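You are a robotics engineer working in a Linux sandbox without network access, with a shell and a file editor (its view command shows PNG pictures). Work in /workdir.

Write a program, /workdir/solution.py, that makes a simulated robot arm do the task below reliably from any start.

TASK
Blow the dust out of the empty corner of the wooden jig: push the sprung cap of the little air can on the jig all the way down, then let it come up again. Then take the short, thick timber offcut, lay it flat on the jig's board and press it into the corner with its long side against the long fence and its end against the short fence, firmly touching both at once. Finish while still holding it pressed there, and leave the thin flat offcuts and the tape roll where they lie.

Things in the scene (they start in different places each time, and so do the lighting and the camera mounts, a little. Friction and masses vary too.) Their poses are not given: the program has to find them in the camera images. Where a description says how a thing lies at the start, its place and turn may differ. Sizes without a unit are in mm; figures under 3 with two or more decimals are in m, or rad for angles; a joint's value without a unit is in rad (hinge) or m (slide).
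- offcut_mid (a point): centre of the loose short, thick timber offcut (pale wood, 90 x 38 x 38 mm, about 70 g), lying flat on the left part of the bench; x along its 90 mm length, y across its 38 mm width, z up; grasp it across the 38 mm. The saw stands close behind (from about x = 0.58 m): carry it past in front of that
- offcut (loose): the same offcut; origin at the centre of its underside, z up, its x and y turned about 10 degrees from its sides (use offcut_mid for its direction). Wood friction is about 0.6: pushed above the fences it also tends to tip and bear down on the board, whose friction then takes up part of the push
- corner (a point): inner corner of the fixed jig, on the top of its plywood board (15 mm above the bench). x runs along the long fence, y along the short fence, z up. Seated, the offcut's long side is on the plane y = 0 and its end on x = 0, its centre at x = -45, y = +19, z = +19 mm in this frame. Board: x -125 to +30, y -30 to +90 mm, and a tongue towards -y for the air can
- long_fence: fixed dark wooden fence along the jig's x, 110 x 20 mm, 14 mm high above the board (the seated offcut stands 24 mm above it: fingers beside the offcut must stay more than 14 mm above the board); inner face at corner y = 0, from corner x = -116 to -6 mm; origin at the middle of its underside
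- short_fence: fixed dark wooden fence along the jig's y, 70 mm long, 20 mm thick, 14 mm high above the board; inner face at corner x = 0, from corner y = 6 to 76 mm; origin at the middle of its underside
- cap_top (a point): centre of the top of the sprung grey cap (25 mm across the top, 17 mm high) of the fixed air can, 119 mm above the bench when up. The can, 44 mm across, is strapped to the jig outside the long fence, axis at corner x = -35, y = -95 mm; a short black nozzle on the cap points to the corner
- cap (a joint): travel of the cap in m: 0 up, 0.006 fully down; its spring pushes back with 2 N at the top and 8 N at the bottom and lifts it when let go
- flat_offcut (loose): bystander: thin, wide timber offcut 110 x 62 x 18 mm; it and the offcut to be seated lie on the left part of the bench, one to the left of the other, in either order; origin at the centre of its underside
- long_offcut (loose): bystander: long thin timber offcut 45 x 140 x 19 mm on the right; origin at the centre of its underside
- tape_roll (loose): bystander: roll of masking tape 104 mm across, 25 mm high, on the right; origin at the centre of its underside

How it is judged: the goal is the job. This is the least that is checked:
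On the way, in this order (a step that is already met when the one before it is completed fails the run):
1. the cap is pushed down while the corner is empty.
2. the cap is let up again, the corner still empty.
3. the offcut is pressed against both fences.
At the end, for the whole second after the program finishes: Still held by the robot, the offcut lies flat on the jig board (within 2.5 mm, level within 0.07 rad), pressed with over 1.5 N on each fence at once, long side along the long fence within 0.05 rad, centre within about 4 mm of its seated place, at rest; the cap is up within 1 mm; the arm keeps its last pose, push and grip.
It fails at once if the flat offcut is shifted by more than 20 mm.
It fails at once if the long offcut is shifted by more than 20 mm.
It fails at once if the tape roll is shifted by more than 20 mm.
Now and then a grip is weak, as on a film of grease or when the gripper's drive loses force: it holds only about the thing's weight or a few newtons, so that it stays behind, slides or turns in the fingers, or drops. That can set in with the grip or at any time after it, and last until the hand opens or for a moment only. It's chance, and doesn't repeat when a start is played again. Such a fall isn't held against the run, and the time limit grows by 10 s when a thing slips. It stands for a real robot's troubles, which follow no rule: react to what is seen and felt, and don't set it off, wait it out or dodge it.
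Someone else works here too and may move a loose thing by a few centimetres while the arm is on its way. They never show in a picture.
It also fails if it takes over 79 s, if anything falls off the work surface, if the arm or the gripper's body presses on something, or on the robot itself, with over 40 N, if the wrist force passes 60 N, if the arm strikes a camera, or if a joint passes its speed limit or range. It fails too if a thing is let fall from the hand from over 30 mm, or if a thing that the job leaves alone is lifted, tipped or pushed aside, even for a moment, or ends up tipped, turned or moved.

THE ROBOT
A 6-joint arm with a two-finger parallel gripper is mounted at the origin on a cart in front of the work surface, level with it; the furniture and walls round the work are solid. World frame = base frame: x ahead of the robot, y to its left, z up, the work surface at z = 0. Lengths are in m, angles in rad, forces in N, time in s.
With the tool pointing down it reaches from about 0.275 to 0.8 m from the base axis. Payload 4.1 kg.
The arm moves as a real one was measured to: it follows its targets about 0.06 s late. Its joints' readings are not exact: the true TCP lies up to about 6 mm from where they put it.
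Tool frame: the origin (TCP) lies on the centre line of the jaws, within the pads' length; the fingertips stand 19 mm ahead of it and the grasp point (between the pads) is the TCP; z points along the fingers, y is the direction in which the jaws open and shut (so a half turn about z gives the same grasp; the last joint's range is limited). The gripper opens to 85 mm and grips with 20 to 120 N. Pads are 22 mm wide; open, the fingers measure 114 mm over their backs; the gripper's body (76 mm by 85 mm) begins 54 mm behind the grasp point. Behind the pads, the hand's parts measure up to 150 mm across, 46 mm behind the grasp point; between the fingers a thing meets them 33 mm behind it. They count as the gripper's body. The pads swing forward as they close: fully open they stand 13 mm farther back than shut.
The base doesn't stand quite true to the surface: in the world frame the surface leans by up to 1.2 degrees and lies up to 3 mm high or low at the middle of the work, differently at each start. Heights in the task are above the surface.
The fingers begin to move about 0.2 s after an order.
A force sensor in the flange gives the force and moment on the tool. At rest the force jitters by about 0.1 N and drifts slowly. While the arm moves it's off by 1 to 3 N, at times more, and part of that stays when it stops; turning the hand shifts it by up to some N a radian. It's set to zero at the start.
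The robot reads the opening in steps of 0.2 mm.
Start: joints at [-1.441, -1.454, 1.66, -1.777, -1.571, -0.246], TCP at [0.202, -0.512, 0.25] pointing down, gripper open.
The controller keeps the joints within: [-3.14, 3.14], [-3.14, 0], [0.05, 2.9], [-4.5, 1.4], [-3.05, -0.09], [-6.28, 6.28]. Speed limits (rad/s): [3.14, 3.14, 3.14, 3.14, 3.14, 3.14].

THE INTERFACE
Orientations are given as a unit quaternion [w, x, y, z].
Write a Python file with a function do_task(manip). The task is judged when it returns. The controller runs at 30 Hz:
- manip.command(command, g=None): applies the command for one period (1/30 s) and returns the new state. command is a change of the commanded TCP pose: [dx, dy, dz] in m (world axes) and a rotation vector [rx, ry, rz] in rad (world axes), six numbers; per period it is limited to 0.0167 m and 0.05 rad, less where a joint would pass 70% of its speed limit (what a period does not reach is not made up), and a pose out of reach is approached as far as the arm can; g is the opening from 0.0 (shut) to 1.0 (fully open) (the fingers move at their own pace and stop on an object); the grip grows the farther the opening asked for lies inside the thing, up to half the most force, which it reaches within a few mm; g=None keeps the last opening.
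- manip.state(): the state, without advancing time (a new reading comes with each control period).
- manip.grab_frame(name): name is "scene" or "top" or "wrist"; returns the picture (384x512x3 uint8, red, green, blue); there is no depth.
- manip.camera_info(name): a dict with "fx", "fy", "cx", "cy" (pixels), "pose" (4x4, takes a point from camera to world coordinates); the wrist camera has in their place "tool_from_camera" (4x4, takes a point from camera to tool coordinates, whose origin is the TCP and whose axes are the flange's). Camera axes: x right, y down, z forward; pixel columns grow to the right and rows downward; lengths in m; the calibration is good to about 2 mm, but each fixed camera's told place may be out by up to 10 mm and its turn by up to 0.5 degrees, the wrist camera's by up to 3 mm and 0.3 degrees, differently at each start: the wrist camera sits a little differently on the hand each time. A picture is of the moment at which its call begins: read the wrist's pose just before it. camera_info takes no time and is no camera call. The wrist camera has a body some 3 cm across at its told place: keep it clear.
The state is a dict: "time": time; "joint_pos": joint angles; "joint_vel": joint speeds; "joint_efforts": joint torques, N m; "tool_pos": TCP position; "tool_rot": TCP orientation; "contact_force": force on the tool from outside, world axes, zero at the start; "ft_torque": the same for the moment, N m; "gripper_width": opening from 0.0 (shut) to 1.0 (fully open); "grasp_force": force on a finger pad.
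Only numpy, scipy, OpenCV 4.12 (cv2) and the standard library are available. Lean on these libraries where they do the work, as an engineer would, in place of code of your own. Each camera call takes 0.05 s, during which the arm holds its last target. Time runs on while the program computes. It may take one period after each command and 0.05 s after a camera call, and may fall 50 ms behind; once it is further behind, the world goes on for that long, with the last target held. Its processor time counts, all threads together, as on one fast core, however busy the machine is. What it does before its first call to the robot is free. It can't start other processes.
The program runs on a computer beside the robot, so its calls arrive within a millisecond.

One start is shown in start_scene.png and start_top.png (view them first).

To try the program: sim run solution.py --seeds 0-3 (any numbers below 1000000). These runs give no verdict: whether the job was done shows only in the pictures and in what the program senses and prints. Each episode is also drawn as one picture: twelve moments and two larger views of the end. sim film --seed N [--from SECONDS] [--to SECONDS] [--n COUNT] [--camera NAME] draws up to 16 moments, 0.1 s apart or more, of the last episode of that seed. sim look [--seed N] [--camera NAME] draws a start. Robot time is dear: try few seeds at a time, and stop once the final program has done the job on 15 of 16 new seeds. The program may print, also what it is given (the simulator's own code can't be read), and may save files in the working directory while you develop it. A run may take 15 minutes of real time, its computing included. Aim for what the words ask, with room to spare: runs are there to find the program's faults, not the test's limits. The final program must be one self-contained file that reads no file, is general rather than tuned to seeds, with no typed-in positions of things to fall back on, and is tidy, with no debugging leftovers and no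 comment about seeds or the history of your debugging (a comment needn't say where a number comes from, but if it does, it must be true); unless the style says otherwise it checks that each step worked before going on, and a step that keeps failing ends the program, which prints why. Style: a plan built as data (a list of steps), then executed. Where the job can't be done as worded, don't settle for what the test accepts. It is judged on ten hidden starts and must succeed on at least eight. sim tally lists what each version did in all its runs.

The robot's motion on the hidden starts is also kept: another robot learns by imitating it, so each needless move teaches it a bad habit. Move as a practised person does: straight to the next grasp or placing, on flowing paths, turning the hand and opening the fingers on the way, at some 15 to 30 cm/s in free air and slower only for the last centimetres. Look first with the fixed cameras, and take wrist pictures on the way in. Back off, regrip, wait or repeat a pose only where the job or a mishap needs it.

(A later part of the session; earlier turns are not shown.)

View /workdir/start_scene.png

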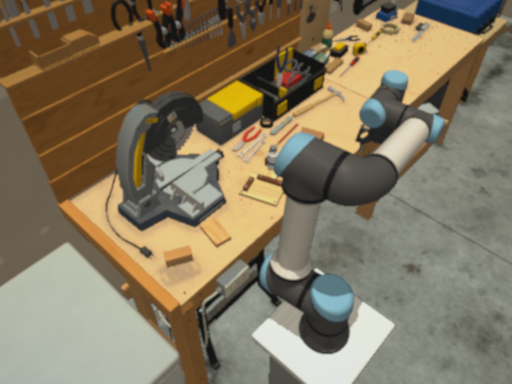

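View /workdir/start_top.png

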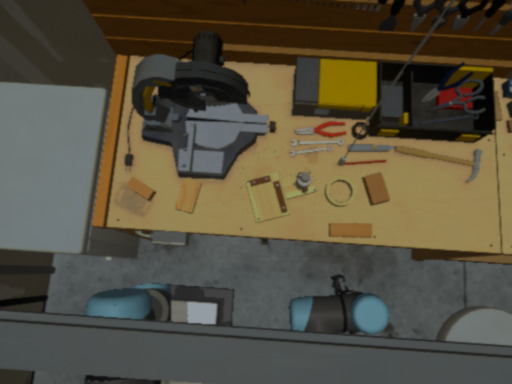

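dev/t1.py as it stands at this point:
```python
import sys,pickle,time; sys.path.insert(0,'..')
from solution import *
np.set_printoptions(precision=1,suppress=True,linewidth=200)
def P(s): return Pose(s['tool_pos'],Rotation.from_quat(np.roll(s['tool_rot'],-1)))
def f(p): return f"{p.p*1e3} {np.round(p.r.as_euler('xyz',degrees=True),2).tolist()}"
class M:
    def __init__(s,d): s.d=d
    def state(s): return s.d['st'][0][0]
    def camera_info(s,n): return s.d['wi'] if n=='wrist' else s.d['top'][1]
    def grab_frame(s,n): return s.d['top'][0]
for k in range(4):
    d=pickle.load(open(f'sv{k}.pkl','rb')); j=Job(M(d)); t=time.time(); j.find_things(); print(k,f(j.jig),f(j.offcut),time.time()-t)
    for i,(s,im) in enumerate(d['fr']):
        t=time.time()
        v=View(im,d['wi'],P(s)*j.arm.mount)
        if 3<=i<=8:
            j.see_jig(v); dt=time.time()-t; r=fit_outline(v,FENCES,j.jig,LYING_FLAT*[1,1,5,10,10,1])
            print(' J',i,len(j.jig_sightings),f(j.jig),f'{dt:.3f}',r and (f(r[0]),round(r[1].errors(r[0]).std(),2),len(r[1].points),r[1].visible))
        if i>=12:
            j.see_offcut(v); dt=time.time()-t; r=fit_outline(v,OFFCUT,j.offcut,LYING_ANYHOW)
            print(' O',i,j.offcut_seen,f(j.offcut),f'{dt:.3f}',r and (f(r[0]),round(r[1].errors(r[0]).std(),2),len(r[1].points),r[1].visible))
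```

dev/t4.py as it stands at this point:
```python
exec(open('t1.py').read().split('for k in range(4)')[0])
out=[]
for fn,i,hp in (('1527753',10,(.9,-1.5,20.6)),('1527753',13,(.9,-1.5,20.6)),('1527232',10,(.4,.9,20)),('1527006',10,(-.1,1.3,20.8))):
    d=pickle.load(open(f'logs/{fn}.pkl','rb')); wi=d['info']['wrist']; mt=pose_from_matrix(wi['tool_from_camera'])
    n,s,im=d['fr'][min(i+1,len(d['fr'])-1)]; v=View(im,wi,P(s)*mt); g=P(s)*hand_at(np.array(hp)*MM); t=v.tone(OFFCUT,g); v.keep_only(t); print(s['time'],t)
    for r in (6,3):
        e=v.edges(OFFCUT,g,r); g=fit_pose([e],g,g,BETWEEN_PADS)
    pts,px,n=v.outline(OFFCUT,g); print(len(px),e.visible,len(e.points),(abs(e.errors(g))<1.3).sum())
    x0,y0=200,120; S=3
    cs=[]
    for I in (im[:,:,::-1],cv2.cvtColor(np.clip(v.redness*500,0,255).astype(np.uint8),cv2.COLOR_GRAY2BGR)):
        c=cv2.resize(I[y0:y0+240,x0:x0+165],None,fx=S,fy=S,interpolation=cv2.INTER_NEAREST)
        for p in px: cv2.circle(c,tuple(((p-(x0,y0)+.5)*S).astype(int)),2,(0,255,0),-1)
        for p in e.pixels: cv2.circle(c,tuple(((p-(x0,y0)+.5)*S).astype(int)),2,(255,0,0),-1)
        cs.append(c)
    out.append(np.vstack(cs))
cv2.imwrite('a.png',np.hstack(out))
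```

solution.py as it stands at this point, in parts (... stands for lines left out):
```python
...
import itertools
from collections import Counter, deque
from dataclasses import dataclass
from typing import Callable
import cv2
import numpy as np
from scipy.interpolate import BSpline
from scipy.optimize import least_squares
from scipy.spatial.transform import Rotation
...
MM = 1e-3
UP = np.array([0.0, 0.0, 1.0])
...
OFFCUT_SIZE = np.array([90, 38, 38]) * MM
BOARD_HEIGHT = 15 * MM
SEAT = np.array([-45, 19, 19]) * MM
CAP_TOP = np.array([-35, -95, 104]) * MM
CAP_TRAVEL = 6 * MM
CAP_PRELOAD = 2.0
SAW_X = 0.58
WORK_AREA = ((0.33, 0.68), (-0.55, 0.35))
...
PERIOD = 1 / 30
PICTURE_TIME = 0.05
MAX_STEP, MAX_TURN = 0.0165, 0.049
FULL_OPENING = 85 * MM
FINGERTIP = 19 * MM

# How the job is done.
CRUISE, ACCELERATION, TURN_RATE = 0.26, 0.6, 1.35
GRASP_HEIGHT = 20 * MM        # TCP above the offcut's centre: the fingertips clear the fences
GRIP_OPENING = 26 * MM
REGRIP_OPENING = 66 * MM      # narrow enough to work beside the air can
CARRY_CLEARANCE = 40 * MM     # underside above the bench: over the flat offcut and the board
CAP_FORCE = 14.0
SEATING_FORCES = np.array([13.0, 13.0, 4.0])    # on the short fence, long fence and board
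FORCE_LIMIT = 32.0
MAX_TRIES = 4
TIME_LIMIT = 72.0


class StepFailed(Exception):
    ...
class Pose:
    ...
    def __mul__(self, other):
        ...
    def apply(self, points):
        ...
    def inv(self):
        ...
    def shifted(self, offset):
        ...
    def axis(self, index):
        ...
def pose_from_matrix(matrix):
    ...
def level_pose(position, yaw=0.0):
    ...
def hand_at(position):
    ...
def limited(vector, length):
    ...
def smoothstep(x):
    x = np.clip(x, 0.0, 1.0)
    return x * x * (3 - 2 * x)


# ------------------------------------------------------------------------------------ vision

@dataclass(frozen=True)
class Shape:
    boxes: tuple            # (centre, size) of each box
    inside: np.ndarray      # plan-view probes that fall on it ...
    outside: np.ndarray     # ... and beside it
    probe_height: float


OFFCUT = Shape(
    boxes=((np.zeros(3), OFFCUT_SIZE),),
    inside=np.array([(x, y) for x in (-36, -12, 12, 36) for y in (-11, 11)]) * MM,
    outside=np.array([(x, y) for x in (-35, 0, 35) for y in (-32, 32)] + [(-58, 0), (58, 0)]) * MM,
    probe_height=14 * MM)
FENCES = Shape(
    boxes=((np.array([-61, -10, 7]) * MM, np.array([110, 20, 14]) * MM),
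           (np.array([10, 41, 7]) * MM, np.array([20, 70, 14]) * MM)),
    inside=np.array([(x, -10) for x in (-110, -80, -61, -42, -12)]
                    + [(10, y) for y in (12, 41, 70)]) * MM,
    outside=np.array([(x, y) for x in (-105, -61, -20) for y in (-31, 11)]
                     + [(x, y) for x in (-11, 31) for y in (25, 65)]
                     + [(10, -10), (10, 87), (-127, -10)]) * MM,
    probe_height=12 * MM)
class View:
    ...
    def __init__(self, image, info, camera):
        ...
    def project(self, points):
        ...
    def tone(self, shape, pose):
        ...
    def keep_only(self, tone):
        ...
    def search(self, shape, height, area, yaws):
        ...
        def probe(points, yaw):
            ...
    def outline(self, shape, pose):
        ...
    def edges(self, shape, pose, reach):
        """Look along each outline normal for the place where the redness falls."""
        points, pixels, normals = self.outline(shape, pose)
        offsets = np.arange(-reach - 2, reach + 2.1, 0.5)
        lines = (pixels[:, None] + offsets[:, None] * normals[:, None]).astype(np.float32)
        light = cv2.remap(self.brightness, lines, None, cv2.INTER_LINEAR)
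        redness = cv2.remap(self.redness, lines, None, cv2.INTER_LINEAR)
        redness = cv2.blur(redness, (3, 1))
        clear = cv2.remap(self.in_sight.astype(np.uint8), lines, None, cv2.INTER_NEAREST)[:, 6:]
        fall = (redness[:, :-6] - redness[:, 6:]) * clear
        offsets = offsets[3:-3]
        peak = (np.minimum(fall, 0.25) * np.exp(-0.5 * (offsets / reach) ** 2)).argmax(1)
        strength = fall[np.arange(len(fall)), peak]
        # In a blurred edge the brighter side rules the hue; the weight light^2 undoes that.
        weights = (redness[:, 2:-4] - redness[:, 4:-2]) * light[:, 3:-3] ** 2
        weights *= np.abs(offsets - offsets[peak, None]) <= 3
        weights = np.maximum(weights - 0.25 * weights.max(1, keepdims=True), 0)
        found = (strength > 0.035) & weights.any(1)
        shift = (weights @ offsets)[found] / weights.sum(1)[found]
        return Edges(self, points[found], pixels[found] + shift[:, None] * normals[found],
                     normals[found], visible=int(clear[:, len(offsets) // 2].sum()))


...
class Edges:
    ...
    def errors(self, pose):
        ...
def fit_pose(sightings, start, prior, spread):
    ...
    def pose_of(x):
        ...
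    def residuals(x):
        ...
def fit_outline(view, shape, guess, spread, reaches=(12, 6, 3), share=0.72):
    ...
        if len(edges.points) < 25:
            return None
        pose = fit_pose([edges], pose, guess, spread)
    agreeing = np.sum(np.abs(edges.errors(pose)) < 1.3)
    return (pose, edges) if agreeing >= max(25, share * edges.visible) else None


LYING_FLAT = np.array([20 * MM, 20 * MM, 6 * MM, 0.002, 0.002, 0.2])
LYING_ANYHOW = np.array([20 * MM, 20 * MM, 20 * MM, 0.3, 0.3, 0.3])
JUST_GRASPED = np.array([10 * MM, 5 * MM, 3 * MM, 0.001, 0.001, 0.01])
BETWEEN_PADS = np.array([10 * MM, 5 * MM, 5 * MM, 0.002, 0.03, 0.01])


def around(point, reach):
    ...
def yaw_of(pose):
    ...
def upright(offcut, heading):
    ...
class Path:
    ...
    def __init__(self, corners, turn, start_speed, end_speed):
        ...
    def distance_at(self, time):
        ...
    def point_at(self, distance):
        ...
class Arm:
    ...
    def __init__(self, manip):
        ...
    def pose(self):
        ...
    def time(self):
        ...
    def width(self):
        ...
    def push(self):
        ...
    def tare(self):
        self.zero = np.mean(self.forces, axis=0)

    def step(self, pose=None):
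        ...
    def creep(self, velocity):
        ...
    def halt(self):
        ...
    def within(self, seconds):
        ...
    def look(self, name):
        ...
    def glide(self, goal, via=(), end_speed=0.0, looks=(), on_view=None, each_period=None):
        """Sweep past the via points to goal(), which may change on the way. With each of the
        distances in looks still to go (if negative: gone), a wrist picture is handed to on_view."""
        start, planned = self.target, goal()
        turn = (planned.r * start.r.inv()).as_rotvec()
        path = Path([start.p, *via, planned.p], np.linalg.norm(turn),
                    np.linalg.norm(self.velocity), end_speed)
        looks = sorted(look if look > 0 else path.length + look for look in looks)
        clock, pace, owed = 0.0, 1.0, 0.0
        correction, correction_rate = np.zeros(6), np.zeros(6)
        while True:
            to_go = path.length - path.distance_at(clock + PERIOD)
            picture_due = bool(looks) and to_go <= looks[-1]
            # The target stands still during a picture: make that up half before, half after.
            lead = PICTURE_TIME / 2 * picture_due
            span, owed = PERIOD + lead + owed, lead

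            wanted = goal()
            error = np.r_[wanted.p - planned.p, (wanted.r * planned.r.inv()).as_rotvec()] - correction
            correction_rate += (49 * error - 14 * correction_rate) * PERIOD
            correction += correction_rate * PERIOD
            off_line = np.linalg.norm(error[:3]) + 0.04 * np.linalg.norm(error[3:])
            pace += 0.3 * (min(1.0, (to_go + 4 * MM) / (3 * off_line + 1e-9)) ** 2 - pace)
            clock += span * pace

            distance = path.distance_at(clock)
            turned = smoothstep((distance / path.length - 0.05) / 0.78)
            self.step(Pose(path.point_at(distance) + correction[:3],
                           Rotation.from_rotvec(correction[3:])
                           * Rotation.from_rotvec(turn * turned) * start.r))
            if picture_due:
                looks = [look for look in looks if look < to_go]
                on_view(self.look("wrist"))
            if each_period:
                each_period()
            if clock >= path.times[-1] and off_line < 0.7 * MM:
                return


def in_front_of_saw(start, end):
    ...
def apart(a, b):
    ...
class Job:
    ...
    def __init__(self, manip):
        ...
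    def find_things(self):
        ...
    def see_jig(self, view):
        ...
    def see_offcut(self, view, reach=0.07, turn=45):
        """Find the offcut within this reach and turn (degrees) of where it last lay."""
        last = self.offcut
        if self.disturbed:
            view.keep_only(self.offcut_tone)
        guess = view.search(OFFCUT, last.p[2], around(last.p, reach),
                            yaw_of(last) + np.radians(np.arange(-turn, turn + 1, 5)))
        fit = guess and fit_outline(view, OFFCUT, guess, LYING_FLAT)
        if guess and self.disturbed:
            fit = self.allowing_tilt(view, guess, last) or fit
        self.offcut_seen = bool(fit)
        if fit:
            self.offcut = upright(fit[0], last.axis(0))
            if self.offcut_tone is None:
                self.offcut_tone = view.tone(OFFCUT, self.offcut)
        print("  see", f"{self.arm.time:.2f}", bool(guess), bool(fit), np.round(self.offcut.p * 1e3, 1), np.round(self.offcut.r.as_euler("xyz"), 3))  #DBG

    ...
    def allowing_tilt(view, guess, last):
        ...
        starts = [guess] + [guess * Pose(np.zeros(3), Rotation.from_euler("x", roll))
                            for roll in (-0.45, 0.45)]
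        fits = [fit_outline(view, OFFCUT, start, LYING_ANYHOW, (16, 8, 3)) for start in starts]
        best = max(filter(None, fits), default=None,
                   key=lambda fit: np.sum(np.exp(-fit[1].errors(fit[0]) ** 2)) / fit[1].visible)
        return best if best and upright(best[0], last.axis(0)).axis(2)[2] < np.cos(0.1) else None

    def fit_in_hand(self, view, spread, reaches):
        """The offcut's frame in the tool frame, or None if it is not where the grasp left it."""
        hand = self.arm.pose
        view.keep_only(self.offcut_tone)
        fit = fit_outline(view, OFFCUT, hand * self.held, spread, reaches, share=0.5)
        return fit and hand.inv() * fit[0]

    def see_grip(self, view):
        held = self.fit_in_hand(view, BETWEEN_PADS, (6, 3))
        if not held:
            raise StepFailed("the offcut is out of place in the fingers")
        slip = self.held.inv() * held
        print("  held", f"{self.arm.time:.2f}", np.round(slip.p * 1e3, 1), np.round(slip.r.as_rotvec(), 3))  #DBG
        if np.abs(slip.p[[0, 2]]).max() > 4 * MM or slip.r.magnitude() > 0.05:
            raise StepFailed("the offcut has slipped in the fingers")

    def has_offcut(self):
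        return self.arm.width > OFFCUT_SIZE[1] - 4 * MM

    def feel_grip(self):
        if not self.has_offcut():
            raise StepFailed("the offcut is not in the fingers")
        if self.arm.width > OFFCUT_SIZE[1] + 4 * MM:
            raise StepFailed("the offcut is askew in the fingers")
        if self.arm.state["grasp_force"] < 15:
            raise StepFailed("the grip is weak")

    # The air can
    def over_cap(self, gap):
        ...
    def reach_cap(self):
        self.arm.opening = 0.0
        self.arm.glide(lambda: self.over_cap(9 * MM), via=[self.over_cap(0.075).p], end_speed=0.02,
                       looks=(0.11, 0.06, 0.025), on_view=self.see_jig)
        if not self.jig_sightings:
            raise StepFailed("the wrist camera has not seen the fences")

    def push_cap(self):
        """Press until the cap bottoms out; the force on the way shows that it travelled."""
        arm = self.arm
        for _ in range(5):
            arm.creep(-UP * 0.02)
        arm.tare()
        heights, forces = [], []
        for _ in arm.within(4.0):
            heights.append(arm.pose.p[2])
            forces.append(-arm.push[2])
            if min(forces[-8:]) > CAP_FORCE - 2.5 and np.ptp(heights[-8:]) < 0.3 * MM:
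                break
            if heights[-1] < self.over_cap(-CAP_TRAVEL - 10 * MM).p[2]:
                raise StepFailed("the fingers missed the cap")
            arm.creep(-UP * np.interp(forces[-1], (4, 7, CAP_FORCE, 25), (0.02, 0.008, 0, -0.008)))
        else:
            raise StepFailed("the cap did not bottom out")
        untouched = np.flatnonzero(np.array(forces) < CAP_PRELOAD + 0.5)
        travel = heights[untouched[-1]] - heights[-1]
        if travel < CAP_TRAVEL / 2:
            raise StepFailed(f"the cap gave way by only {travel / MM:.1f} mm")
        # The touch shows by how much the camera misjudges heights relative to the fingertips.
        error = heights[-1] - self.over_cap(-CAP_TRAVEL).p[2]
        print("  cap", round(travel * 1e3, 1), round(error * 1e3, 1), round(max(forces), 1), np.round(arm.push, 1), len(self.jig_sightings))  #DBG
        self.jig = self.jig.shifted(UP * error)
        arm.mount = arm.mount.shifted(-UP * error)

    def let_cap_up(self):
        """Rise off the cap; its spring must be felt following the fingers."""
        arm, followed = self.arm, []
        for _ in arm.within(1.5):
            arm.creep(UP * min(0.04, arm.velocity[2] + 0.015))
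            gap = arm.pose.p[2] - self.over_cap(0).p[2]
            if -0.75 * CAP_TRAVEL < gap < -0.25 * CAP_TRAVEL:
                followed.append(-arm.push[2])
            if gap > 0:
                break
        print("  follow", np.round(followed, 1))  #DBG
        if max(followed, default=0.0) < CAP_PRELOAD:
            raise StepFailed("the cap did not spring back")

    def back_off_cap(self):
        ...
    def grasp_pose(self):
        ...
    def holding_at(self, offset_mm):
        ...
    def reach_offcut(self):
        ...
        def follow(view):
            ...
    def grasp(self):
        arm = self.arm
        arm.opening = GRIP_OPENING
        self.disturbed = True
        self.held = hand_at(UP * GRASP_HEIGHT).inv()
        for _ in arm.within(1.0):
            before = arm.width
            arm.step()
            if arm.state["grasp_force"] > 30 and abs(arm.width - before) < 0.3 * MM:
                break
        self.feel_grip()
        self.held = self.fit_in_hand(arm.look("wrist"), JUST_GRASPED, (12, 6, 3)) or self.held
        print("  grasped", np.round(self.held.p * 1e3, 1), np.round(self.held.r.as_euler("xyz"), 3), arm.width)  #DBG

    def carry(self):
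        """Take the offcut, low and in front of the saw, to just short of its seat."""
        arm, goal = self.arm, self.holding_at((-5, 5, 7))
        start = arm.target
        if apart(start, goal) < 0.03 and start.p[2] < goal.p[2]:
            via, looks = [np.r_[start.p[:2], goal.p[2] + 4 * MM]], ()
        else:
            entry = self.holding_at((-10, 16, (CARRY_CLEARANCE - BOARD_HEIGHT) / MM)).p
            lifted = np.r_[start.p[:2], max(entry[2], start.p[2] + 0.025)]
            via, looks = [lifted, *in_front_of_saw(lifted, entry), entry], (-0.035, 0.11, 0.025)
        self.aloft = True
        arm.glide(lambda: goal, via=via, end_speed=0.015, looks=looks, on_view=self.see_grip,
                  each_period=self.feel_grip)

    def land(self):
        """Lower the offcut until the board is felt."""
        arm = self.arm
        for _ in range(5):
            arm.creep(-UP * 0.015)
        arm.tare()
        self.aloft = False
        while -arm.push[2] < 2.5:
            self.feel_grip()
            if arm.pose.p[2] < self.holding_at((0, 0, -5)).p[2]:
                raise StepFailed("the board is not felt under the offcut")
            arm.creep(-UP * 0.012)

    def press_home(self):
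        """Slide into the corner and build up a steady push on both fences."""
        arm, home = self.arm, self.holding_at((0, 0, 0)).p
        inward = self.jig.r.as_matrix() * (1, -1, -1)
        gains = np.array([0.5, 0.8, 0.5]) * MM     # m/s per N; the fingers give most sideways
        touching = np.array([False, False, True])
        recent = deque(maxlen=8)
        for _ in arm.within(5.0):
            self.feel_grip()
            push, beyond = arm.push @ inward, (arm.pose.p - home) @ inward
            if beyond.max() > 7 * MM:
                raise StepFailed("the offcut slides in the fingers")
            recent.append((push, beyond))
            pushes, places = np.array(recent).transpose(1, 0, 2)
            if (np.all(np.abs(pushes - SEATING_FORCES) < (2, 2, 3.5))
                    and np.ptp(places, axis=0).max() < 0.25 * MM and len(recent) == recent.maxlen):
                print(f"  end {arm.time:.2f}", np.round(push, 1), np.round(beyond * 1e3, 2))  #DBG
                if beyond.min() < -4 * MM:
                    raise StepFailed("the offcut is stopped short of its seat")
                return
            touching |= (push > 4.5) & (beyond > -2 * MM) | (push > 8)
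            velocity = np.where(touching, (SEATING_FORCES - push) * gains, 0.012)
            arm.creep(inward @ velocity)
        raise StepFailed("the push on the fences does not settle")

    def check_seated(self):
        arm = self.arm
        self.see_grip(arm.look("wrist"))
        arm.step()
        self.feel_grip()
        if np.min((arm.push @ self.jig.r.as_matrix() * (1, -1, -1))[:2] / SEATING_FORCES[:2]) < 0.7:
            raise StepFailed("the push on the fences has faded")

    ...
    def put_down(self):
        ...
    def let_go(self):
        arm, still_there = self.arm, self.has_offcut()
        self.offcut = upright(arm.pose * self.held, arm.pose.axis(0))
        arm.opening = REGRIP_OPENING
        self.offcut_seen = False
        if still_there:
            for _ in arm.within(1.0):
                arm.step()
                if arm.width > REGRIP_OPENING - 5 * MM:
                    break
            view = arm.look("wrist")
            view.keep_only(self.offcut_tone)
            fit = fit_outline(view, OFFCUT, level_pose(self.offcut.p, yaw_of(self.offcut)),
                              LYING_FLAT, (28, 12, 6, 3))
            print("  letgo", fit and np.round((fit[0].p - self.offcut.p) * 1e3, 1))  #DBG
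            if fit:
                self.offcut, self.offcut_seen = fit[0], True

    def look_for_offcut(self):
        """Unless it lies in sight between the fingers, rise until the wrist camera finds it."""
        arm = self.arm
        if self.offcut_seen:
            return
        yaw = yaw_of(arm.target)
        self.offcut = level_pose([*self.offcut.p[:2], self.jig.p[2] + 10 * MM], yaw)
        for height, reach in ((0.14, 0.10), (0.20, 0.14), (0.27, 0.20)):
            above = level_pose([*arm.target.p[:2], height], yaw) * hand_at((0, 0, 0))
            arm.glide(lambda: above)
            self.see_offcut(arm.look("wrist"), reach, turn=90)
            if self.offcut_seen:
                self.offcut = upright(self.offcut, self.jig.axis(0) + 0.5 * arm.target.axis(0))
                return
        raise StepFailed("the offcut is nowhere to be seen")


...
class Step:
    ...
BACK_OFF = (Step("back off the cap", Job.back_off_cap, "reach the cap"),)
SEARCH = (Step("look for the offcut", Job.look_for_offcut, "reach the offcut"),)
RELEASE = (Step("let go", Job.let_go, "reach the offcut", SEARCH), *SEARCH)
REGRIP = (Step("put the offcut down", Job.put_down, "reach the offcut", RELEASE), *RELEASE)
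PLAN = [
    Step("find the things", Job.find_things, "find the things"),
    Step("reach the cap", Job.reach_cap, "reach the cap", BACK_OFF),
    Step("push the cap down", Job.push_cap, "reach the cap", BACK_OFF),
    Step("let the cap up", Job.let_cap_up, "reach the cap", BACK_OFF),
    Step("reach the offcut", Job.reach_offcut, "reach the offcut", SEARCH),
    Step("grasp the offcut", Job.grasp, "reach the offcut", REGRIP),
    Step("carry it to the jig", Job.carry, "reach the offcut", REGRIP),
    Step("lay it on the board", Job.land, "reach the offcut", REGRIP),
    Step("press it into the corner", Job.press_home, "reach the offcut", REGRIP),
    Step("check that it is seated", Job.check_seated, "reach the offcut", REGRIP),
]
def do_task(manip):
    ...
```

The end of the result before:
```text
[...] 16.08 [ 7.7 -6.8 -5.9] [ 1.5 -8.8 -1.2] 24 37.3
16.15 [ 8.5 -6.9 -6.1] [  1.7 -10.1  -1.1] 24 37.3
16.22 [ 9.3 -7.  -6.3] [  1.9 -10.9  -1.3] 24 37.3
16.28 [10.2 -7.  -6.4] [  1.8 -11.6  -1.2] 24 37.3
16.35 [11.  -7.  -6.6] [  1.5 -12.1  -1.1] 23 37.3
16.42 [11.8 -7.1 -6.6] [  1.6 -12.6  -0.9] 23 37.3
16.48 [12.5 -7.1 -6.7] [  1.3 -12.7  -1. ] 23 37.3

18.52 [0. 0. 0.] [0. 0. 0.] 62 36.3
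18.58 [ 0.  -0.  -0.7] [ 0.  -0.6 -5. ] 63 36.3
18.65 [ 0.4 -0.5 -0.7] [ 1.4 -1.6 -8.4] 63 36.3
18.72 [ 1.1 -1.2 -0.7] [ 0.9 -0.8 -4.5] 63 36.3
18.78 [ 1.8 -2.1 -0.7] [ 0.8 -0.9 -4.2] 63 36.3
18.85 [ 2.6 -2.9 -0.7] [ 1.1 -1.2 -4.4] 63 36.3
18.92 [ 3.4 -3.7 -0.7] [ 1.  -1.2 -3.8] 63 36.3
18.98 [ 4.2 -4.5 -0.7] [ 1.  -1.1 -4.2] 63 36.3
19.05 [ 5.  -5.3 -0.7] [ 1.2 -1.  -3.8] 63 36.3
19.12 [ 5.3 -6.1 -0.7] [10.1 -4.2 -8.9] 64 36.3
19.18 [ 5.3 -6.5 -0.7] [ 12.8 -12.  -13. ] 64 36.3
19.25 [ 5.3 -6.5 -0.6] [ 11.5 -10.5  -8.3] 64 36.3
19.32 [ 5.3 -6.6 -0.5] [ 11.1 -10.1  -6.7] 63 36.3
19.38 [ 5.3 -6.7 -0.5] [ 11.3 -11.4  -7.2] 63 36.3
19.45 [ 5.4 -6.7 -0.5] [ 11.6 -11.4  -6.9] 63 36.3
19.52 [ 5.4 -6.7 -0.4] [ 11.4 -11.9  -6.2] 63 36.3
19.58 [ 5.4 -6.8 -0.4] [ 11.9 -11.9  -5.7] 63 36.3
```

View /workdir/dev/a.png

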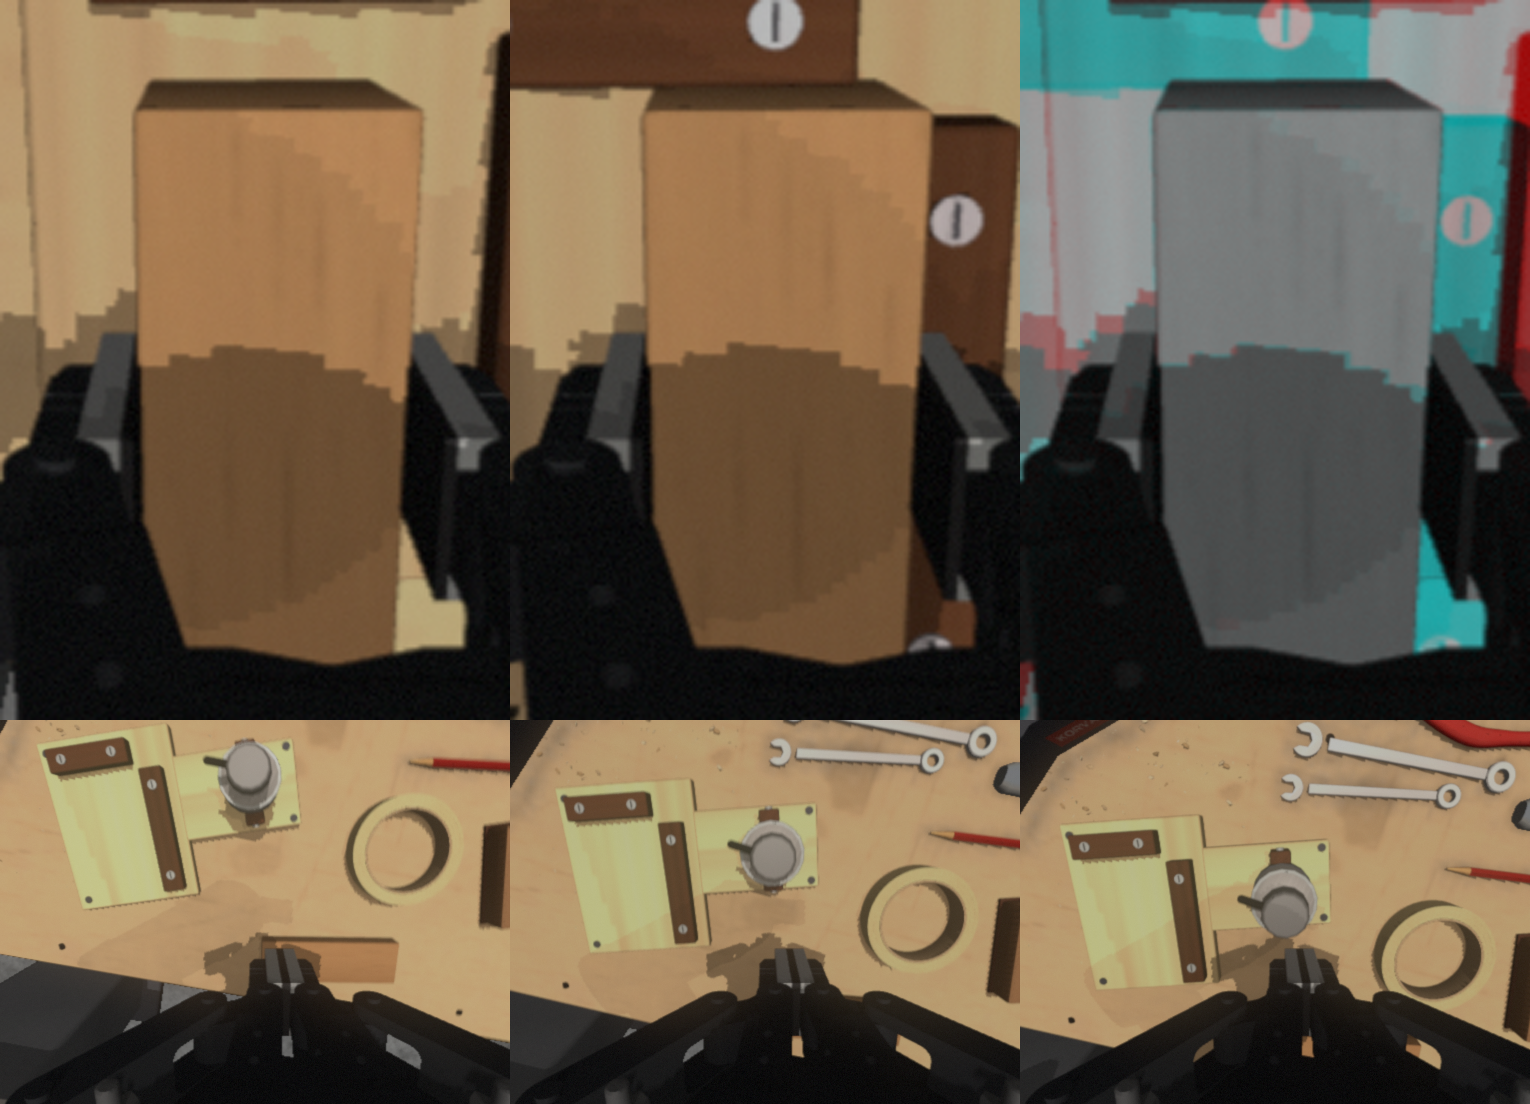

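```bash
cd /workdir/dev; cat > t6.py <<'E'
exec(open('t1.py').read().split('for k in range(4)')[0])
import glob
class M2:
    def __init__(s,d): s.d=d
    def state(s): return s.d['st'][0][0]
    def camera_info(s,n): return s.d['info'][n]
    def grab_frame(s,n): return s.d['fr'][0][2]
if __name__=='__main__':
  for fn in sorted(glob.glob('logs/*.pkl')):
    d=pickle.load(open(fn,'rb')); j=Job(M2(d)); j.find_things(); o=''
    for n,s,im in d['fr'][1:4]:
        v=View(im,d['info'][n],P(s)*j.arm.mount)
        g=v.search(FENCES, BOARD_HEIGHT, around(j.jig.p, 0.04),yaw_of(j.jig) + np.radians(np.arange(-8, 9, 2)))
        j.see_jig(v); 
        e=v.edges(FENCES,j.jig,3)
        o+=f" [{bool(g)} {len(j.jig_sightings)} z{j.jig.p[2]*1e3:.1f} {(abs(e.errors(j.jig))<1.3).sum()}/{e.visible}]"
    zc=min(s['tool_pos'][2] for s,c,g in d['st'] if s['time']<6 and s['gripper_width']<.05)
    print(fn,o,f(j.jig),'caperr %.1f'%((zc-j.over_cap(-CAP_TRAVEL).p[2])*1e3))
E
python3 t6.py
```

```text
logs/1496738.pkl  [True 1 z17.9 120/120] [True 2 z18.1 113/120] [True 3 z18.0 100/120] [ 561.8 -335.9   18. ] [0.05, -0.0, -4.11] caperr -1.2
logs/1527006.pkl  [True 1 z13.6 108/108] [True 2 z13.4 119/120] [True 3 z13.8 108/120] [ 521.3 -171.5   13.8] [0.08, 0.0, 4.17] caperr 0.8
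logs/1527232.pkl  [True 1 z12.8 120/120] [True 2 z12.0 117/120] [True 3 z12.3 112/120] [ 577.3 -310.7   12.3] [0.05, -0.03, -1.87] caperr 1.2
logs/1527753.pkl  [True 1 z14.9 115/120] [True 2 z15.2 118/120] [True 3 z15.3 116/120] [ 561.3 -301.2   15.3] [-0.02, 0.03, 25.08] caperr -0.4
logs/1535461.pkl  [True 1 z18.4 118/120] [True 2 z18.7 117/120] [True 3 z19.1 108/120] [ 542.  -275.3   19.1] [0.02, 0.08, 7.0] caperr -1.4
logs/1535463.pkl  [True 1 z17.9 110/110] [True 2 z17.6 120/120] [True 3 z17.4 110/120] [ 521.6 -210.1   17.4] [0.04, 0.04, 2.77] caperr -1.1
logs/1536823.pkl  [True 0 z15.0 11/120] [True 0 z15.0 11/120] [True 0 z15.0 13/120] [ 603. -292.   15.] [0.0, 0.0, 16.0] caperr 0.1
logs/1537820.pkl  [True 1 z13.4 120/120] [True 2 z14.3 117/120] [True 3 z14.4 114/120] [ 585.8 -305.4   14.4] [-0.0, 0.05, -0.03] caperr 1.4
logs/1537861.pkl  [True 1 z8.0 109/120] [True 2 z6.2 72/120] [True 3 z6.6 91/120] [ 518.7 -339.2    6.6] [0.01, 0.0, -3.69] caperr 7.5
logs/1539858.pkl  [True 1 z14.2 119/120] [True 2 z13.3 119/120] [True 3 z13.9 115/120] [ 577.6 -324.1   13.9] [0.01, 0.0, 19.82] caperr 1.7
```

```bash
cd /workdir/dev; cat > t7.py <<'E'
from t6 import *
out=[]
for fn in ('1536823','1537861'):
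    d=pickle.load(open(f'logs/{fn}.pkl','rb')); j=Job(M2(d)); j.find_things()
    n,s,im=d['fr'][3]; v=View(im,d['info'][n],P(s)*j.arm.mount)
    g=g0=v.search(FENCES,BOARD_HEIGHT,around(j.jig.p,.04),yaw_of(j.jig)+np.radians(np.arange(-8,9,2)))
    for r in (12,6,3):
        e=v.edges(FENCES,g,r); g=fit_pose([e],g,g0,LYING_FLAT); print(f(g),(abs(e.errors(g))<1.3).sum())
    pts,px,n=v.outline(FENCES,g)
    x0,y0=(px.min(0)-15).astype(int); S=4
    for I in (im[:,:,::-1],cv2.cvtColor(np.clip(v.redness*500+30,0,255).astype(np.uint8),cv2.COLOR_GRAY2BGR)):
      c=cv2.resize(I[y0:y0+180,x0:x0+175],None,fx=S,fy=S,interpolation=cv2.INTER_NEAREST)
      for p in px: cv2.circle(c,tuple(((p-(x0,y0)+.5)*S).astype(int)),2,(0,255,0),-1)
      for p in e.pixels: cv2.circle(c,tuple(((p-(x0,y0)+.5)*S).astype(int)),2,(255,0,0),-1)
      out.append(c)
cv2.imwrite('a.png',np.vstack([np.hstack(out[:2]),np.hstack(out[2:])]))
E
python3 t7.py
```

View /workdir/dev/a.png

```text
[ 594.1 -284.9    8.3] [0.02, 0.0, 18.99] 53
[ 594.5 -285.5    9.5] [0.02, 0.01, 18.92] 48
[ 595.4 -287.3   11.9] [0.04, -0.0, 19.21] 83
[ 518.8 -340.3    6.9] [0.03, -0.02, -3.69] 113
[ 518.8 -340.4    7.1] [0.03, -0.02, -3.74] 118
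[ 518.8 -340.4    7.1] [0.03, -0.01, -3.73] 118
```

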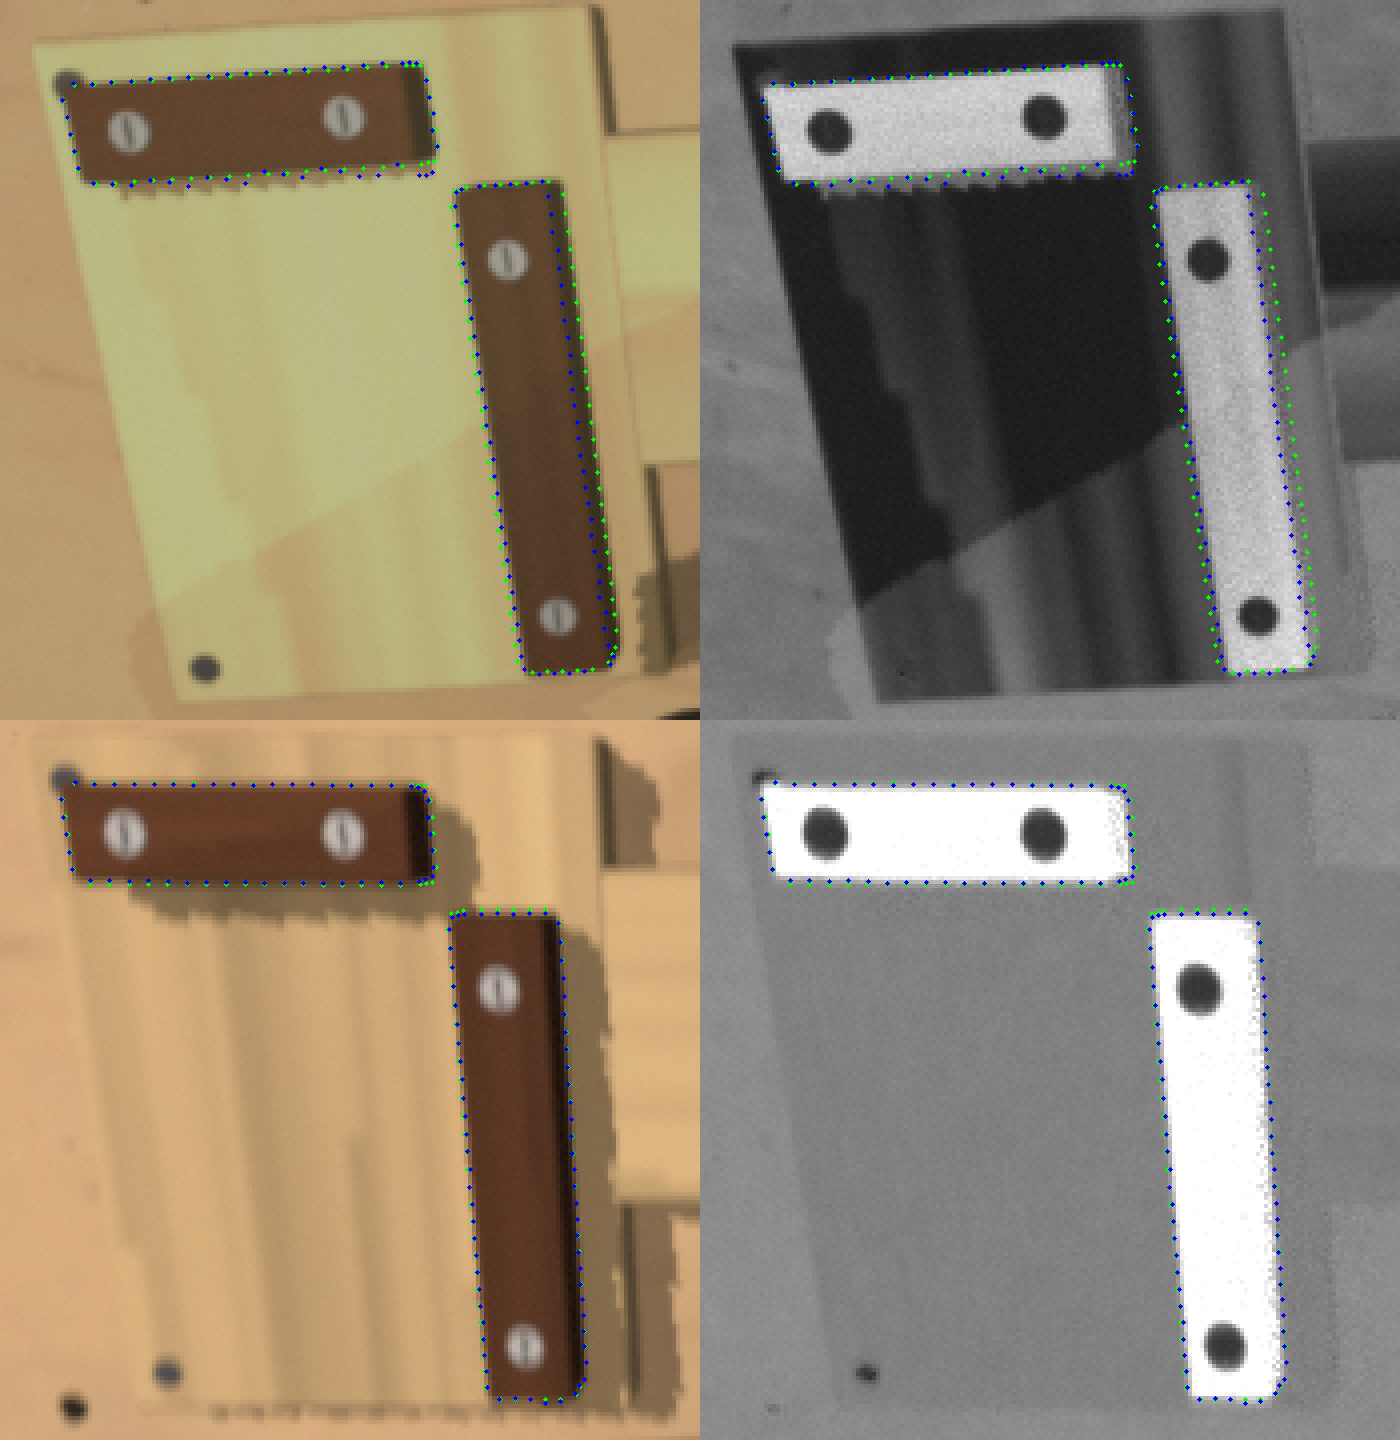

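```bash
cd /workdir; python3 - <<'E'
s=open('solution.py').read()
def rep(a,b):
    global s
    assert a in s,a
    s=s.replace(a,b)
rep("    probe_height: float\n","    probe_height: float\n    darkness: float         # how much being darker than its surroundings tells of it\n")
rep("probe_height=14 * MM)","probe_height=14 * MM, darkness=0.0)")
rep("probe_height=12 * MM)","probe_height=12 * MM, darkness=0.25)")
rep('''        redness = cv2.blur(redness, (3, 1))
''','''        redness = cv2.blur(redness - shape.darkness * np.log(light + 4), (3, 1))
''')
rep("np.minimum(fall, 0.25) * np.exp","np.minimum(fall, 0.25 + shape.darkness) * np.exp")
rep('''        # In a blurred edge the brighter side rules the hue; the weight light^2 undoes that.
        weights = (redness[:, 2:-4] - redness[:, 4:-2]) * light[:, 3:-3] ** 2
''','''        # The brighter side rules the hue of a blurred edge; weighting by light undoes that.
        power = 1 if shape.darkness else 2
        weights = (redness[:, 2:-4] - redness[:, 4:-2]) * light[:, 3:-3] ** power
''')
rep('''LYING_FLAT = np''','''def best_fit(view, shape, guesses, spread, reaches):
    """The pose, reached from any of the guesses, that agrees best with the picture, or None."""
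    def agreement(fit):
        pose, edges = fit
        return np.sum(np.exp(-edges.errors(pose) ** 2)) / edges.visible

    fits = [fit_outline(view, shape, guess, spread, reaches) for guess in guesses]
    return max(filter(None, fits), key=agreement, default=(None,))[0]


LYING_FLAT = np''')
rep("maxlen=5)","maxlen=7)")
rep('''        self.zero = np.mean(self.forces, axis=0)''','''        """Take the recent force as zero, leaving out the two newest readings."""
        self.zero = np.mean(list(self.forces)[:5], axis=0)''')
rep('''        looks = sorted(look if look > 0 else path.length + look for look in looks)''','''        looks = sorted(look % path.length for look in looks if abs(look) < path.length)''')
a=s.index("        fit = guess and fit_outline(view, OFFCUT, guess, LYING_FLAT)"); b=s.index("    def fit_in_hand")
s=s[:a]+'''        found = guess and best_fit(view, OFFCUT, [guess], LYING_FLAT, (12, 6, 3))
        if guess and self.disturbed:
            rolled = [guess * Pose(np.zeros(3), Rotation.from_euler("x", roll))
                      for roll in (-0.45, 0, 0.45)]
            leaning = best_fit(view, OFFCUT, rolled, LYING_ANYHOW, (16, 8, 3))
            if leaning and upright(leaning, last.axis(0)).axis(2)[2] < np.cos(0.1):
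                found = leaning
        self.offcut_seen = bool(found)
        if found:
            self.offcut = upright(found, last.axis(0))
            if self.offcut_tone is None:
                self.offcut_tone = view.tone(OFFCUT, self.offcut)
        print("  see", f"{self.arm.time:.2f}", bool(guess), bool(found), np.round(self.offcut.p * 1e3, 1), np.round(self.offcut.r.as_euler("xyz"), 3))  #DBG

'''+s[b:]
rep("def see_grip(self, view):","def see_grip(self, view, turn_limit=0.05):")
rep("slip.r.magnitude() > 0.05","slip.r.magnitude() > turn_limit")
rep('''self.see_grip(arm.look("wrist"))''','''self.see_grip(arm.look("wrist"), turn_limit=0.08)     # the fences hide its lower edges''')
rep('''    def feel_grip(self):
''','''    def feel_offcut(self):
''')
rep('''        if self.arm.state["grasp_force"] < 15:''','''
    def feel_grip(self):
        self.feel_offcut()
        if self.arm.state["grasp_force"] < FIRM_GRIP:''')
rep("each_period=self.feel_grip","each_period=self.feel_offcut")
rep("CAP_FORCE = 14.0\n","FIRM_GRIP = 35.0              # on a pad\nCAP_FORCE = 14.0\n")
rep('arm.state["grasp_force"] > 30 and','arm.state["grasp_force"] > FIRM_GRIP and')
rep("self.over_cap(9 * MM)","self.over_cap(13 * MM)")
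rep('''        for _ in range(5):
            arm.creep(-UP * 0.02)
''','''        for _ in range(6):
            arm.creep(-UP * 0.025)
''')
rep("end_speed=0.02,","end_speed=0.025,")
rep("(4, 7, CAP_FORCE, 25), (0.02, 0.008, 0, -0.008)","(3, 7, CAP_FORCE, 25), (0.025, 0.008, 0, -0.008)")
rep("-CAP_TRAVEL - 10 * MM","-CAP_TRAVEL - 11 * MM")
rep('''        # The touch shows by how much the camera misjudges heights relative to the fingertips.
        error = heights[-1] - self.over_cap(-CAP_TRAVEL).p[2]
''','''        # Most of the surprise in the cap's height comes from the camera's place on the hand.
        error = 0.7 * (heights[-1] - self.over_cap(-CAP_TRAVEL).p[2])
''')
rep('''        arm, followed = self.arm, []
''','''        arm, followed = self.arm, []
        top = arm.pose.p[2] + CAP_TRAVEL
''')
rep("gap = arm.pose.p[2] - self.over_cap(0).p[2]","gap = arm.pose.p[2] - top")
rep('''        for _ in arm.within(1.0):
            before = arm.width
            arm.step()
            if arm.state''','''        for _ in arm.within(1.0):
            before = arm.width
            arm.step()
            if before > OFFCUT_SIZE[1] + 20 * MM:
                arm.tare()
            if arm.state''')
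a=s.index("        arm, goal = self.arm, self.holding_at((-5"); b=s.index("    def press_home")
s=s[:a]+'''        arm, goal = self.arm, self.holding_at((-5, 5, 8))
        miss = self.holding_at((0, 0, 0)).inv() * arm.target
        if np.all(np.abs(miss.p) < np.array([20, 20, 6]) * MM) and miss.r.magnitude() < 0.06:
            return      # gripped afresh on the board: it only needs sliding home
        entry = self.holding_at((-10, 16, (CARRY_CLEARANCE - BOARD_HEIGHT) / MM)).p
        lifted = np.r_[arm.target.p[:2], max(entry[2], arm.target.p[2] + 0.025)]
        self.aloft = True
        arm.glide(lambda: goal, via=[lifted, *in_front_of_saw(lifted, entry), entry],
                  end_speed=0.015, looks=(-0.035, 0.11, 0.025), on_view=self.see_grip,
                  each_period=self.feel_offcut)

    def land(self):
        """Lower the offcut until a jump in the force tells of the board."""
        arm = self.arm
        while self.aloft:
            arm.creep(-UP * 0.014)
            arm.tare()
            height = arm.pose.p[2] - self.holding_at((0, 0, 0)).p[2]
            self.aloft = not (-arm.push[2] > 3.5 and height < 6 * MM)
            self.feel_offcut()
            if height < MM:
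                self.feel_grip()
            if height < -6 * MM:
                raise StepFailed("the board is not felt under the offcut")

'''+s[b:]
rep("arm, home = self.arm, self.holding_at((0, 0, 0)).p","arm, home = self.arm, self.holding_at((0, 0, 0))")
rep("(arm.pose.p - home) @ inward","(arm.pose.p - home.p) @ inward")
rep('''            arm.creep(inward @ velocity)
''','''            turn = limited((home.r * arm.target.r.inv()).as_rotvec(), 0.15 * PERIOD)
            arm.step(Pose(arm.target.p + inward @ velocity * PERIOD,
                          Rotation.from_rotvec(turn) * arm.target.r))
''')
rep("if beyond.min() < -4 * MM:","if beyond.min() < -5 * MM:")
a=s.index("            fit = fit_outline(view, OFFCUT, level_pose(self.offcut.p"); b=s.index("    def look_for_offcut")
s=s[:a]+'''            lying = level_pose(self.offcut.p, yaw_of(self.offcut))
            slid = [lying.shifted(lying.axis(0) * slide * MM) for slide in (-12, -6, 0, 6)]
            found = best_fit(view, OFFCUT, slid, LYING_FLAT, (8, 4, 3))
            print("  letgo", found and np.round((found.p - self.offcut.p) * 1e3, 1))  #DBG
            if found:
                self.offcut, self.offcut_seen = found, True

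'''+s[b:]
open('solution.py','w').write(s)
E
cd dev; python3 t6.py; python3 t1.py | grep -v " O "
```

```text
logs/1496738.pkl  [True 1 z17.6 120/120] [True 2 z18.0 120/120] [True 3 z17.9 116/120] [ 561.8 -336.2   17.9] [0.05, -0.03, -4.07] caperr -1.1
logs/1527006.pkl  [True 1 z12.3 108/108] [True 2 z12.9 118/120] [True 3 z13.4 105/120] [ 521.3 -171.3   13.4] [0.09, -0.05, 4.15] caperr 1.3
logs/1527232.pkl  [True 1 z11.4 120/120] [True 2 z11.1 107/120] [True 3 z11.6 93/120] [ 577.3 -310.5   11.6] [0.08, -0.06, -1.89] caperr 1.9
logs/1527753.pkl  [True 1 z13.4 120/120] [True 2 z14.3 120/120] [True 3 z14.5 108/120] [ 561.1 -301.    14.5] [0.03, 0.0, 25.1] caperr 0.5
logs/1535461.pkl  [True 1 z17.8 120/120] [True 2 z18.2 114/120] [True 3 z18.7 100/120] [ 542.  -275.1   18.7] [0.04, 0.04, 6.99] caperr -0.9
logs/1535463.pkl  [True 1 z15.8 108/110] [True 2 z16.6 108/120] [True 3 z16.7 91/120] [ 521.6 -209.8   16.7] [0.05, -0.01, 2.69] caperr -0.4
logs/1536823.pkl  [True 1 z13.2 111/120] [True 2 z12.4 117/120] [True 3 z13.0 111/120] [ 595.9 -287.2   13. ] [0.04, -0.02, 19.66] caperr 2.2
logs/1537820.pkl  [True 1 z12.3 120/120] [True 2 z13.4 108/120] [True 3 z13.7 99/120] [ 585.8 -305.1   13.7] [0.02, 0.02, -0.11] caperr 2.2
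logs/1537861.pkl  [True 1 z6.7 112/120] [True 2 z5.8 72/120] [True 3 z6.4 91/120] [ 518.7 -339.2    6.4] [0.02, -0.01, -3.74] caperr 7.7
logs/1539858.pkl  [True 1 z12.9 120/120] [True 2 z12.8 120/120] [True 3 z13.4 117/120] [ 577.6 -324.    13.4] [0.04, -0.05, 19.79] caperr 2.3
0 [ 513. -181.   15.] [0.0, 0.0, 4.0] [432.  35.  19.] [0.0, 0.0, -75.0] 0.033653974533081055
 J 3 1 [ 520.7 -170.5   12.5] [0.03, -0.05, 4.17] 0.013 ('[ 520.6 -170.2   12.7] [1.64, -1.18, 3.65]', np.float64(0.36), 94, 94)
 J 4 2 [ 521.  -171.2   13.1] [0.07, -0.06, 4.12] 0.010 ('[ 521.1 -171.2   12.2] [1.76, 0.16, 4.06]', np.float64(0.45), 120, 120)
 J 5 3 [ 521.2 -171.7   13.6] [0.09, -0.05, 4.12] 0.011 ('[ 521.5 -172.3   14. ] [1.29, -0.33, 3.86]', np.float64(0.51), 120, 120)
 J 6 4 [ 521.3 -171.8   13.7] [0.13, -0.07, 4.12] 0.017 ('[ 521.6 -172.3   14. ] [1.34, -0.39, 3.83]', np.float64(0.5), 120, 120)
 J 7 5 [ 521.4 -172.    13.8] [0.16, -0.09, 4.12] 0.017 ('[ 521.5 -171.8   12.7] [1.45, -0.98, 3.83]', np.float64(0.47), 114, 114)
 J 8 6 [ 521.5 -172.2   14.1] [0.18, -0.09, 4.07] 0.017 ('[ 521.6 -172.5   14. ] [1.17, 0.01, 3.9]', np.float64(0.67), 114, 112)
  see 0.08 True True [433.9  42.2  21.6] [-0.   0.  -1.2]
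  see 0.08 True True [434.2  41.6  22.1] [ 0.  -0.  -1.2]
  see 0.08 True True [434.2  41.7  21.7] [ 0.   0.  -1.2]
  see 0.08 True True [434.2  41.8  21.5] [ 0.   0.  -1.2]
  see 0.08 True True [434.2  41.8  21.5] [ 0.   0.  -1.2]
  see 0.08 True True [434.2  41.8  21.4] [ 0.  -0.  -1.2]
  see 0.08 True True [434.3  42.   21.3] [ 0.   0.  -1.2]
  see 0.08 True True [434.5  41.9  21.6] [ 0.   0.  -1.2]
  see 0.08 True True [434.5  41.8  21.7] [ 0.   0.  -1.2]
1 [ 567. -304.   15.] [0.0, 0.0, -4.0] [420. 134.  19.] [0.0, 0.0, -67.5] 0.041709184646606445
 J 3 1 [ 581.4 -295.3   13.2] [0.01, -0.01, -2.28] 0.013 ('[ 581.4 -295.2   13. ] [0.51, -0.12, -2.31]', np.float64(0.42), 103, 102)
 J 4 2 [ 581.2 -296.7   14.5] [-0.03, 0.06, -2.25] 0.015 ('[ 581.4 -296.9   13.5] [0.67, 0.91, -2.0]', np.float64(0.36), 120, 120)
 J 5 3 [ 581.3 -297.4   14.8] [-0.04, 0.1, -2.26] 0.022 ('[ 581.5 -297.9   14.5] [0.41, 0.49, -2.19]', np.float64(0.33), 120, 120)
 J 6 4 [ 581.3 -297.6   14.7] [-0.04, 0.12, -2.27] 0.021 ('[ 581.5 -297.8   14.2] [0.52, 0.53, -2.2]', np.float64(0.38), 120, 120)
 J 7 5 [ 581.4 -297.7   14.8] [-0.02, 0.13, -2.27] 0.019 ('[ 581.6 -297.8   14.2] [0.61, 0.46, -2.25]', np.float64(0.37), 120, 120)
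 J 8 6 [ 581.5 -297.8   15. ] [-0.02, 0.14, -2.26] 0.017 ('[ 582.1 -297.9   14.6] [0.55, 0.25, -2.27]', np.float64(0.32), 120, 120)
  see 0.08 True False [420. 134.  19.] [ 0.   0.  -1.2]
  see 0.08 True True [424.2 141.7  19.5] [-0.  -0.  -1.1]
  see 0.08 True True [424.9 142.2  18.2] [-0.  -0.  -1.1]
  see 0.08 True True [425.3 142.2  17.8] [-0.  -0.  -1.1]
  see 0.08 True True [425.3 142.3  17.7] [-0.  -0.  -1.1]
  see 0.08 True True [425.2 142.2  17.6] [-0.  -0.  -1.1]
  see 0.08 True True [425.4 142.   18.2] [-0.  -0.  -1.1]
  see 0.08 True True [425.6 141.9  18.4] [-0.  -0.  -1.1]
  see 0.08 True True [425.6 142.   18.3] [-0.  -0.  -1.1]
2 [ 585. -316.   15.] [0.0, 0.0, 0.0] [570. 143.  19.] [0.0, 0.0, -67.5] 0.045775413513183594
 J 3 1 [ 577.4 -308.1   10.5] [0.04, -0.05, -1.99] 0.019 ('[ 577.3 -307.4   10.6] [1.92, -1.17, -2.03]', np.float64(0.41), 110, 110)
 J 4 2 [ 577.  -309.9   12.3] [0.01, -0.03, -1.86] 0.015 ('[ 576.9 -309.8   10.1] [1.93, 0.37, -1.83]', np.float64(0.35), 120, 120)
 J 5 3 [ 576.9 -310.9   13.2] [0.01, -0.01, -1.88] 0.016 ('[ 576.5 -311.2   11.3] [1.64, 0.5, -1.94]', np.float64(0.35), 120, 120)
 J 6 4 [ 576.8 -311.3   13.2] [0.04, -0.01, -1.87] 0.014 ('[ 576.4 -311.2   10.9] [1.8, 0.62, -1.92]', np.float64(0.31), 120, 120)
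 J 7 5 [ 576.8 -311.3   13.1] [0.07, 0.0, -1.88] 0.016 ('[ 576.6 -310.4    9.6] [2.04, -0.05, -2.02]', np.float64(0.38), 114, 112)
 J 8 6 [ 576.9 -311.1   12.7] [0.11, -0.0, -1.9] 0.016 ('[ 576.9 -310.8   11. ] [2.01, 0.89, -2.04]', np.float64(0.3), 120, 120)
  see 0.08 True False [570. 143.  19.] [ 0.   0.  -1.2]
  see 0.08 True True [574.2 140.9  22.7] [ 0.   0.  -1.2]
  see 0.08 True True [574.9 140.4  22.6] [ 0.  -0.  -1.2]
  see 0.08 True True [575.3 139.9  22.5] [ 0.  -0.  -1.2]
  see 0.08 True True [575.3 139.9  22.4] [ 0.   0.  -1.2]
  see 0.08 True True [575.2 140.   22. ] [-0.   0.  -1.2]
  see 0.08 True True [575.6 139.8  22.5] [ 0.  -0.  -1.2]
  see 0.08 True True [575.9 139.7  23.2] [-0.   0.  -1.2]
  see 0.08 True True [575.8 139.8  23.2] [-0.  -0.  -1.2]
3 [ 504. -349.   15.] [0.0, 0.0, -4.0] [417.  -1.  19.] [0.0, 0.0, -60.0] 0.04829597473144531
 J 3 1 [ 518.7 -336.5    7. ] [0.02, -0.05, -3.58] 0.018 ('[ 519.1 -335.4    5.5] [0.63, -1.28, -3.67]', np.float64(0.64), 117, 114)
 J 4 2 [ 518.2 -338.9    9.3] [-0.01, -0.03, -3.56] 0.020 ('[ 518.2 -339.     7.2] [1.04, -0.17, -3.63]', np.float64(0.41), 120, 120)
 J 5 3 [ 517.9 -340.2   10.1] [-0.01, -0.01, -3.67] 0.019 ('[ 517.6 -340.7    8.1] [1.25, 0.63, -3.7]', np.float64(0.35), 120, 120)
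 J 6 4 [ 517.8 -340.8   10.3] [0.0, -0.01, -3.71] 0.019 ('[ 517.5 -340.9    8.3] [1.17, 0.62, -3.77]', np.float64(0.35), 120, 120)
 J 7 5 [ 517.8 -340.7   10. ] [0.03, -0.01, -3.78] 0.014 ('[ 517.5 -339.9    7.1] [1.76, 0.93, -3.88]', np.float64(0.4), 120, 120)
 J 8 6 [ 517.8 -340.5    9.6] [0.07, -0.01, -3.83] 0.013 ('[ 517.6 -339.3    6.4] [2.87, 1.34, -4.03]', np.float64(0.49), 120, 120)
  see 0.08 True False [417.  -1.  19.] [ 0.  0. -1.]
  see 0.08 True True [427.4  10.9  10.2] [ 0. -0. -1.]
  see 0.08 True True [428.2   9.7  11.2] [-0. -0. -1.]
  see 0.08 True True [428.7   8.7  11.6] [-0. -0. -1.]
  see 0.08 True True [428.8   8.5  11.6] [ 0. -0. -1.]
  see 0.08 True True [428.7   8.5  10.5] [-0. -0. -1.]
  see 0.08 True True [429.    8.5  10.5] [-0. -0. -1.]
  see 0.08 True True [429.4   8.4  11.6] [-0. -0. -1.]
  see 0.08 True True [429.4   8.4  11.9] [-0. -0. -1.]
```

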